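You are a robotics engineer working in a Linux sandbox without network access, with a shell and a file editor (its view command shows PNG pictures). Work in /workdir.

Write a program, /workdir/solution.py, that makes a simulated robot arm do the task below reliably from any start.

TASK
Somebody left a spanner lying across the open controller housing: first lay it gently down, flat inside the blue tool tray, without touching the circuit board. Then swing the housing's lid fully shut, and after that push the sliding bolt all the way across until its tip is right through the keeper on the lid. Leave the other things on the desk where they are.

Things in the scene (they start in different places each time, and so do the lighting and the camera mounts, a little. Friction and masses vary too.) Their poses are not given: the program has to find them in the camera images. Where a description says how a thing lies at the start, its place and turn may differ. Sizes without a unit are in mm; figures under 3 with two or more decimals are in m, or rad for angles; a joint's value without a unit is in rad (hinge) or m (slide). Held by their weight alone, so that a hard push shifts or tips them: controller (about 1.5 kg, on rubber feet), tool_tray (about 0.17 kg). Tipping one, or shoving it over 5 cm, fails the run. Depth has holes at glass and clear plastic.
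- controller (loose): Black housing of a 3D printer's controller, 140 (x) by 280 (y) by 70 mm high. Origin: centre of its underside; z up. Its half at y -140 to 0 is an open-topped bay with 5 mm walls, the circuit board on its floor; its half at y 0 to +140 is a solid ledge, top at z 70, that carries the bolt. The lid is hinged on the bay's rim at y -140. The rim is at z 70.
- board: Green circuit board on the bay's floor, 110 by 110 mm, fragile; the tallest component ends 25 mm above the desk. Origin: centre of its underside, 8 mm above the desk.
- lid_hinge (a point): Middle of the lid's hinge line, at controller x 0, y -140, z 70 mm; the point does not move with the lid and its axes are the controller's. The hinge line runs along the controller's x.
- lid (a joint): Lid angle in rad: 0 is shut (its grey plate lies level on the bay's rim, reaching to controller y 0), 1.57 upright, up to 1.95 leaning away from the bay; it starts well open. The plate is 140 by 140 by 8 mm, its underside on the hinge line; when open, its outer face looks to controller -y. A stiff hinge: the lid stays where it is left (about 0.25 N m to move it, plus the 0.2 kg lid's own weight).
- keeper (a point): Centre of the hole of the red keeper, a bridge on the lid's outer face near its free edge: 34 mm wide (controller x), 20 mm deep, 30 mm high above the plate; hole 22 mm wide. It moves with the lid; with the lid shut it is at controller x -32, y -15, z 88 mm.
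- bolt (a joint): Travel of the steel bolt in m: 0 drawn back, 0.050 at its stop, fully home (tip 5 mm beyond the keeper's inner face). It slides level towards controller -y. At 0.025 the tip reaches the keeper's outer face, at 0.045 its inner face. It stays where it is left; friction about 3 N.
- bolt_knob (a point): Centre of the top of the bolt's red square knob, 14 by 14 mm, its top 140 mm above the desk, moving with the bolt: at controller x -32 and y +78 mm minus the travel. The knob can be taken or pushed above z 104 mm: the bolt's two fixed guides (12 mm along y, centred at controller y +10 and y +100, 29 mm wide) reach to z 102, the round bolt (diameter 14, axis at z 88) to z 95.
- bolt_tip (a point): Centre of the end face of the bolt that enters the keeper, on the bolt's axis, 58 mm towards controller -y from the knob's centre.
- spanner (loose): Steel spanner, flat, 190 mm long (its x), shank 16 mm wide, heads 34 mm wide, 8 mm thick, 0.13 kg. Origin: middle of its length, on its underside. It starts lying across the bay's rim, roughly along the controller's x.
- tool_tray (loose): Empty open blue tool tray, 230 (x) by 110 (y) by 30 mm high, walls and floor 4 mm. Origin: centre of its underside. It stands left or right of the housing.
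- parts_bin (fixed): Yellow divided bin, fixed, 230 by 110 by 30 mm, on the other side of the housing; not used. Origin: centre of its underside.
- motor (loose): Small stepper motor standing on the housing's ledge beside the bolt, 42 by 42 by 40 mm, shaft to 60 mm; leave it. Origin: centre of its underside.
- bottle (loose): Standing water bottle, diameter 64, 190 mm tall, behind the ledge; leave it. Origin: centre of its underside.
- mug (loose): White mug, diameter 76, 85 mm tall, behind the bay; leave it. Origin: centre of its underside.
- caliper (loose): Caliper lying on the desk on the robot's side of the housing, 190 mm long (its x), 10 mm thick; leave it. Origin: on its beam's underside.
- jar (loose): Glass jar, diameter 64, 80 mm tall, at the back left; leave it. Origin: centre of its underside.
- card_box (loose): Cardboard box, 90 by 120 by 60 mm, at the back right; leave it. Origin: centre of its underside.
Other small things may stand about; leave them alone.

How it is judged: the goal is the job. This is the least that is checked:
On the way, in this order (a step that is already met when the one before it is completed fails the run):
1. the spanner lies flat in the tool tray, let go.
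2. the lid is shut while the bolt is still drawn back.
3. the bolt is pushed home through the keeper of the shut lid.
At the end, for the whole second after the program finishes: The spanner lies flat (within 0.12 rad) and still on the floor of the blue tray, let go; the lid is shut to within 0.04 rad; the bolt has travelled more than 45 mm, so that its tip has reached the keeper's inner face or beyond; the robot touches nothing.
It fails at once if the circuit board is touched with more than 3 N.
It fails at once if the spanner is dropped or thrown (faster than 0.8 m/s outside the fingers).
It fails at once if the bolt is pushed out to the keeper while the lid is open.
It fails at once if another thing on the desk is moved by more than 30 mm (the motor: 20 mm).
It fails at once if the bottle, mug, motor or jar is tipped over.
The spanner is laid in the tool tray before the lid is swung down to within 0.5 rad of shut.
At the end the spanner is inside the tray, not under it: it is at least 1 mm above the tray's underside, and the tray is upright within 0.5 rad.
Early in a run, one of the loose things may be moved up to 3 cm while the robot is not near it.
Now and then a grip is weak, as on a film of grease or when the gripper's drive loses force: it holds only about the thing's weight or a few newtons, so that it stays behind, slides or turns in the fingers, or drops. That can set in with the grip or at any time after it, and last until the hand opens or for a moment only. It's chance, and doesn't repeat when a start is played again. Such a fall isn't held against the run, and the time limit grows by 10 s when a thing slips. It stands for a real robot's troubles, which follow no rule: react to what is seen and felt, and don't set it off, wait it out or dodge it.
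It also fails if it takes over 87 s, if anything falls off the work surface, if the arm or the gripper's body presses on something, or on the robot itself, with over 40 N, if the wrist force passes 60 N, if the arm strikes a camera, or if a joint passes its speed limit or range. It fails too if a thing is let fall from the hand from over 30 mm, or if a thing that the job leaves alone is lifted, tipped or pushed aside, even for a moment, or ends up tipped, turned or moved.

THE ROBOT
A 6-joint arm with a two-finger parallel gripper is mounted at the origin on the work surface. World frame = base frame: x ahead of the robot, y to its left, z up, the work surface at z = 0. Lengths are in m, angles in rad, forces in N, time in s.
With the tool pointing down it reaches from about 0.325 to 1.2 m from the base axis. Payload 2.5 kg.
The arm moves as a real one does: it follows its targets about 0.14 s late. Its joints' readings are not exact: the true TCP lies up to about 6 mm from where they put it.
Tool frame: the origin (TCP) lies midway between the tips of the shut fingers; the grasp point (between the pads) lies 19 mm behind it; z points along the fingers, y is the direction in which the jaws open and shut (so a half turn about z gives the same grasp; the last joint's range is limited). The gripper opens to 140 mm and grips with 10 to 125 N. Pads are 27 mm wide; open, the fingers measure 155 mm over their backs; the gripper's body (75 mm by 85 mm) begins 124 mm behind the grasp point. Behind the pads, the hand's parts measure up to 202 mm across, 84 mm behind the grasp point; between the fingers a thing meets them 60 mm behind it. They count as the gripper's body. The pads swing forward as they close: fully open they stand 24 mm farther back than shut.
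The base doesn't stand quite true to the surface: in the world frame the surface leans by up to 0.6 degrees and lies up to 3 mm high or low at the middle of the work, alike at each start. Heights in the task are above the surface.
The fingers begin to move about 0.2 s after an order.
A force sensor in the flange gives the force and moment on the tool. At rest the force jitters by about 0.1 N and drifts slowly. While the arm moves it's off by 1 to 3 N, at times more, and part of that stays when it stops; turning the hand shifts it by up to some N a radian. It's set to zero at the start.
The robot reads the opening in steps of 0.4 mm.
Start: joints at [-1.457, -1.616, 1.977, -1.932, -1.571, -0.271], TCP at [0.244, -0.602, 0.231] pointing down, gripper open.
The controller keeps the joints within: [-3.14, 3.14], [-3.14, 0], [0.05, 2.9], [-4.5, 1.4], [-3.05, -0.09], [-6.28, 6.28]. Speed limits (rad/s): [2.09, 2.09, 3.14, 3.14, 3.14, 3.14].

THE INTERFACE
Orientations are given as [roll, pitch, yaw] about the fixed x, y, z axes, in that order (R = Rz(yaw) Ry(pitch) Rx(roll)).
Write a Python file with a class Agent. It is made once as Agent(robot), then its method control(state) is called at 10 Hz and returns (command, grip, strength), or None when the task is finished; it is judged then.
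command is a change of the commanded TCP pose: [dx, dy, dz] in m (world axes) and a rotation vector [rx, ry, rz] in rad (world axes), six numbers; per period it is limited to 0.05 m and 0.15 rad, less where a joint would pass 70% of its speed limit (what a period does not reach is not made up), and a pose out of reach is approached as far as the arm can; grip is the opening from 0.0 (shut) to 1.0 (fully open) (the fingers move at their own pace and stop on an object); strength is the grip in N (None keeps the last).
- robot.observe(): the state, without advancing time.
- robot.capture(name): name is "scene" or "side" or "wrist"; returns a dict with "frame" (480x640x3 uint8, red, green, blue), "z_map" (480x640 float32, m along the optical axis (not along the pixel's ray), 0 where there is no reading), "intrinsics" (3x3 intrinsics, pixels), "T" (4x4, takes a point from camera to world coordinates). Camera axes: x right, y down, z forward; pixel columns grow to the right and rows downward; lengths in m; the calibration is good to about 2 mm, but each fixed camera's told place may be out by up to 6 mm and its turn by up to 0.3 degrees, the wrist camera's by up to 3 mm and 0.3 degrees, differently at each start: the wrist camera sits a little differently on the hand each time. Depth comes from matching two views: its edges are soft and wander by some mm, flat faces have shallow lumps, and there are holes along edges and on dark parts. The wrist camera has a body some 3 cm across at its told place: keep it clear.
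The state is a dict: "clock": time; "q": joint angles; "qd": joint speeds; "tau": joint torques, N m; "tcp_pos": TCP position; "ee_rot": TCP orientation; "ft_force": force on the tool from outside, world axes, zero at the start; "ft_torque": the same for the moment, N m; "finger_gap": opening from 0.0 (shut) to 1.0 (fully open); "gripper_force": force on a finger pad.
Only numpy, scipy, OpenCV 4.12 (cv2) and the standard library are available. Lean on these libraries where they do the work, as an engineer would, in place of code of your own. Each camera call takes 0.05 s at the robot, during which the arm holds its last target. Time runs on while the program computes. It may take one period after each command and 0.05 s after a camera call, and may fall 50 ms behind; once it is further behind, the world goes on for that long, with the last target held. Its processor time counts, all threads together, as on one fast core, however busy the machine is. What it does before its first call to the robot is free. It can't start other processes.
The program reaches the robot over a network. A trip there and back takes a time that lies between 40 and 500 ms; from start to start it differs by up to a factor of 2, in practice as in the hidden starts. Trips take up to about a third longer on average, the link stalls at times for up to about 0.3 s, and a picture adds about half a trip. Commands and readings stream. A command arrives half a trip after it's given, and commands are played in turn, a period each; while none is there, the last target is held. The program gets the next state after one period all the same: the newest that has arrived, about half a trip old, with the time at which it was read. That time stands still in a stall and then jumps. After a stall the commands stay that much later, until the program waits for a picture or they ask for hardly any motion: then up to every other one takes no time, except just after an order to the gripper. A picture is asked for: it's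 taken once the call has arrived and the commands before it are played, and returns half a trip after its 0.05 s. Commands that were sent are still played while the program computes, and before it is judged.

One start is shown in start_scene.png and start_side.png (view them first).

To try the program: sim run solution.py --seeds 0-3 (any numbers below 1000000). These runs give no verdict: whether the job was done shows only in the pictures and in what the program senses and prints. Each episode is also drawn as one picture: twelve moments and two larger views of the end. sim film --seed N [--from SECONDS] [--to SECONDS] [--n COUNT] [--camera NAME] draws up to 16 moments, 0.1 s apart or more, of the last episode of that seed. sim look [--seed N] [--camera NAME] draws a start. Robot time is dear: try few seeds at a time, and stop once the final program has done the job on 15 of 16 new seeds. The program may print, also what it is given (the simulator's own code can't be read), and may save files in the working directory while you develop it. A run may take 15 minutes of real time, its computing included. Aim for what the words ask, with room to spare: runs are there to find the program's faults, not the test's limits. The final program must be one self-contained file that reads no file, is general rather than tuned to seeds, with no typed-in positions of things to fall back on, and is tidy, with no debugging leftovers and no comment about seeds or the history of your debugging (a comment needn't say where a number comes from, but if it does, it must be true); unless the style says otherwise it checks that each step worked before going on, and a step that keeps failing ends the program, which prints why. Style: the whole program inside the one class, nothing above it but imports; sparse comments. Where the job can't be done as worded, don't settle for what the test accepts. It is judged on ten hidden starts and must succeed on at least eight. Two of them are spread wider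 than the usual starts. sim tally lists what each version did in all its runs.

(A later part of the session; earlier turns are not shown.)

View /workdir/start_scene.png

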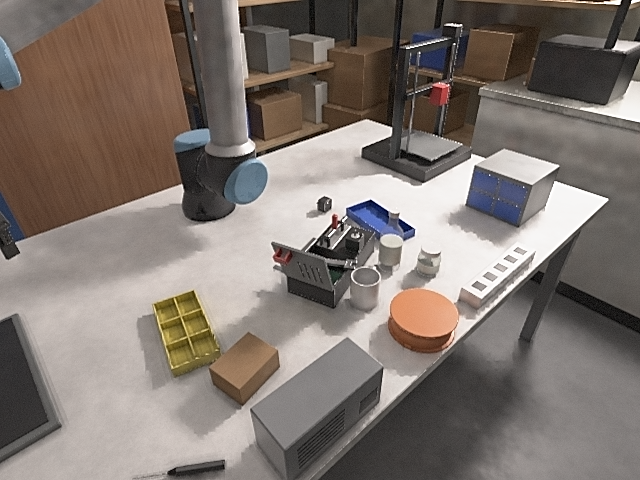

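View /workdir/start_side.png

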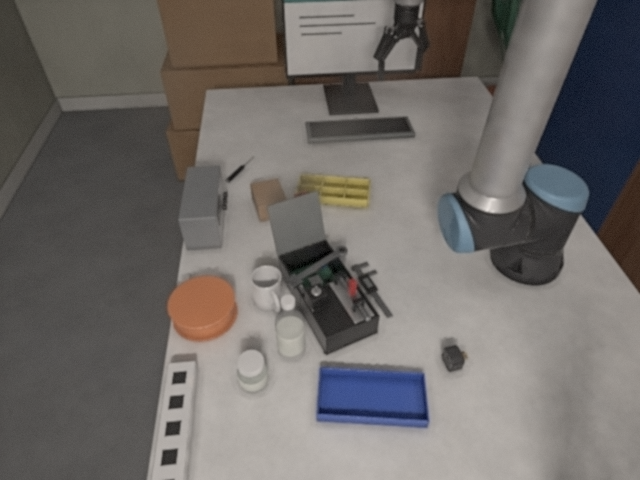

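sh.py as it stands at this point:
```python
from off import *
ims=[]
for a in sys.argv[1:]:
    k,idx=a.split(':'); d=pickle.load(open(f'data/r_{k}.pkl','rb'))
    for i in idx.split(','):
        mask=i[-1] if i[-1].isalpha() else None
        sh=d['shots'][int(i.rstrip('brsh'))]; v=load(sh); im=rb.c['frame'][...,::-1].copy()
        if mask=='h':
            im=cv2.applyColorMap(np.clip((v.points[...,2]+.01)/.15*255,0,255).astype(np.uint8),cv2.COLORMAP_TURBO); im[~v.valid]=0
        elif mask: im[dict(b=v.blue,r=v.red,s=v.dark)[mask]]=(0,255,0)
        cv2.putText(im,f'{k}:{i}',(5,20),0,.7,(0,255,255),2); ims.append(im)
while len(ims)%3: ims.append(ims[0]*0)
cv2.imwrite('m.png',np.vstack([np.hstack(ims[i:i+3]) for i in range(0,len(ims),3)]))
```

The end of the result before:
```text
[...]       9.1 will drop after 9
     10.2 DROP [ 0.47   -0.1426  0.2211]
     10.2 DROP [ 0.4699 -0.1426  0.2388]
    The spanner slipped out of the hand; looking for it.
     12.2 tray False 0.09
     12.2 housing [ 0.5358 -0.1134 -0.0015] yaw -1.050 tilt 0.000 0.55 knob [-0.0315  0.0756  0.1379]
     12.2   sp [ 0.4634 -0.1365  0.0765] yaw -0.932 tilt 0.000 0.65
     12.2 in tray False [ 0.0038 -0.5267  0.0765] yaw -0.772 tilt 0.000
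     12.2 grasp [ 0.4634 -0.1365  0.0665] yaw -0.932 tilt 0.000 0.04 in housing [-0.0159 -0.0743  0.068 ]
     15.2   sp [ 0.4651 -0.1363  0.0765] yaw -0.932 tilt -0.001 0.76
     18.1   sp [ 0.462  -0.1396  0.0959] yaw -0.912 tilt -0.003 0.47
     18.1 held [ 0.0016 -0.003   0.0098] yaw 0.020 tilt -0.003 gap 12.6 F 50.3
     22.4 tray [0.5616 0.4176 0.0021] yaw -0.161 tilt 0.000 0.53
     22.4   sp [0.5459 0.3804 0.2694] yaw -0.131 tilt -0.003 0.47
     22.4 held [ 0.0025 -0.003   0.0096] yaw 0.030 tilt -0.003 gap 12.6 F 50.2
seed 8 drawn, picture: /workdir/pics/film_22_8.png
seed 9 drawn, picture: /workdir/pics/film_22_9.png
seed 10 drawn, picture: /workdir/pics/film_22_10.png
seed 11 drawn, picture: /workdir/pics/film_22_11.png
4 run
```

```bash
cd /workdir; ls data | grep r_d; sim film --seed 11 --from 22.3 --to 25.1 --n 8 --camera wrist; python3 sh.py d_51000:5,6,7,8,8h,9
```

View /workdir/m.png

```text
r_d_20622.pkl
r_d_25122.pkl
r_d_51000.pkl
picture: /workdir/pics/part_2_11.png
```

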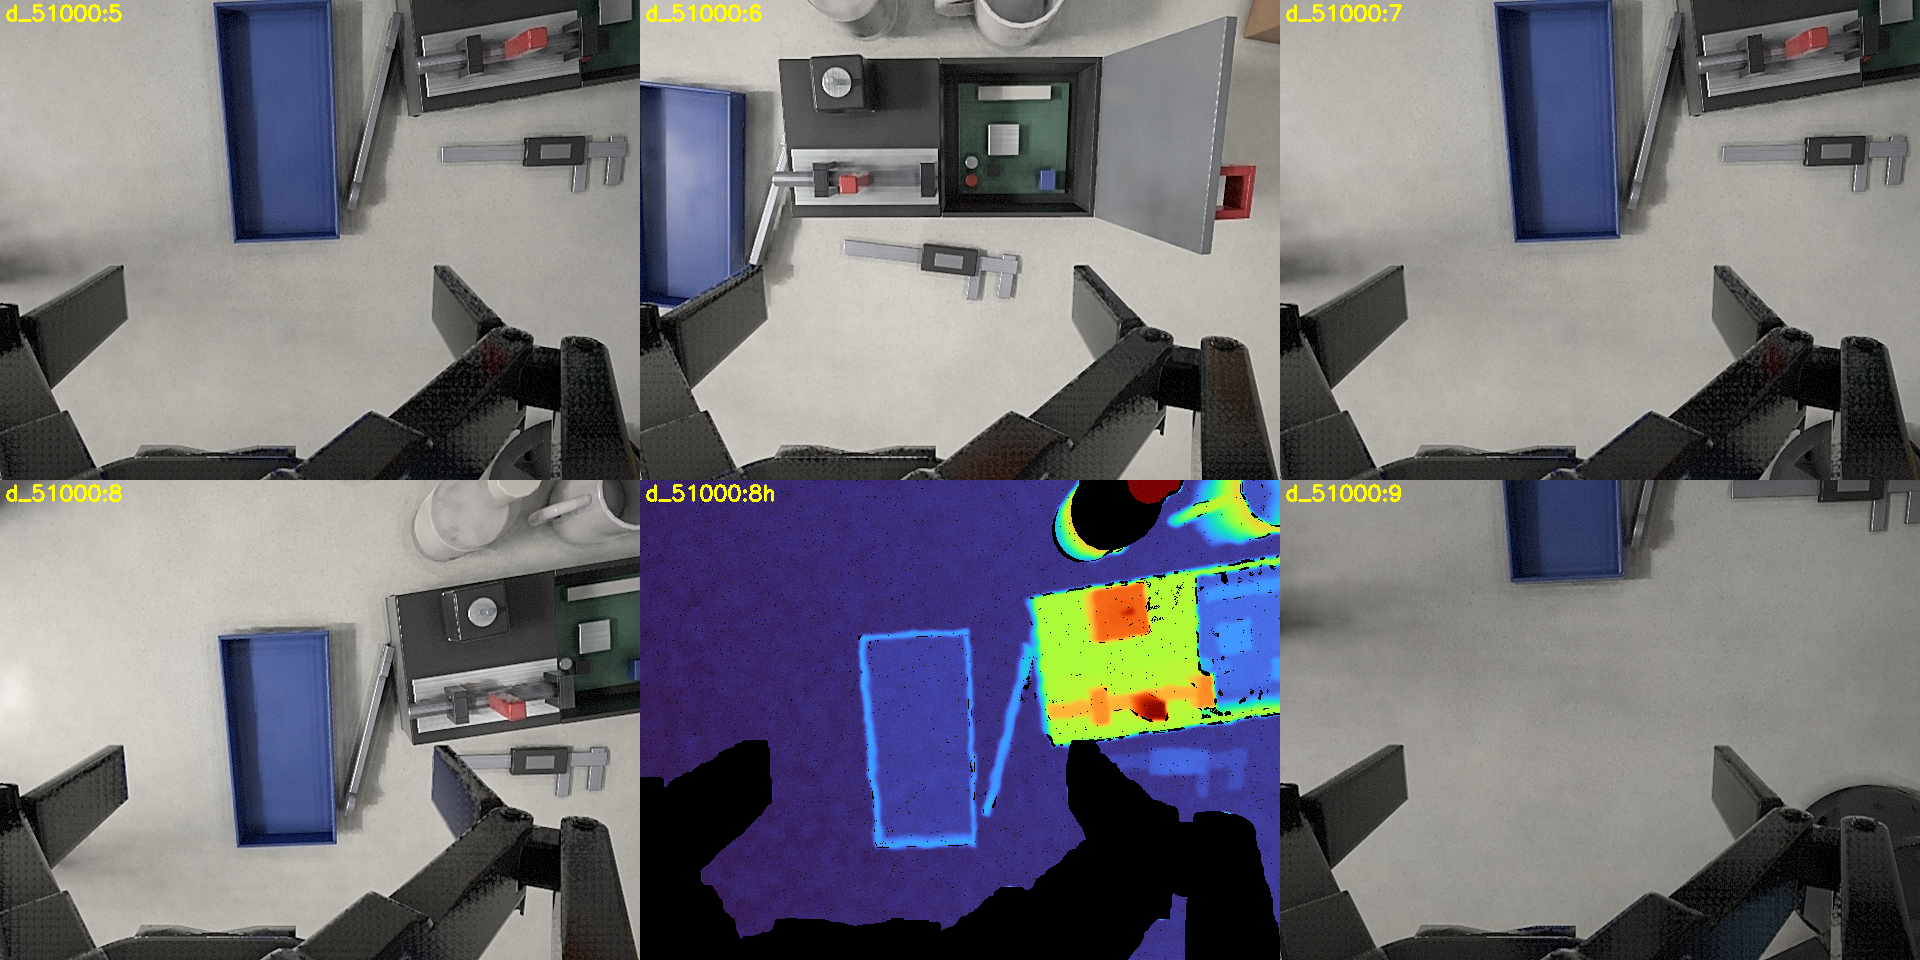

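View /workdir/pics/part_2_11.png

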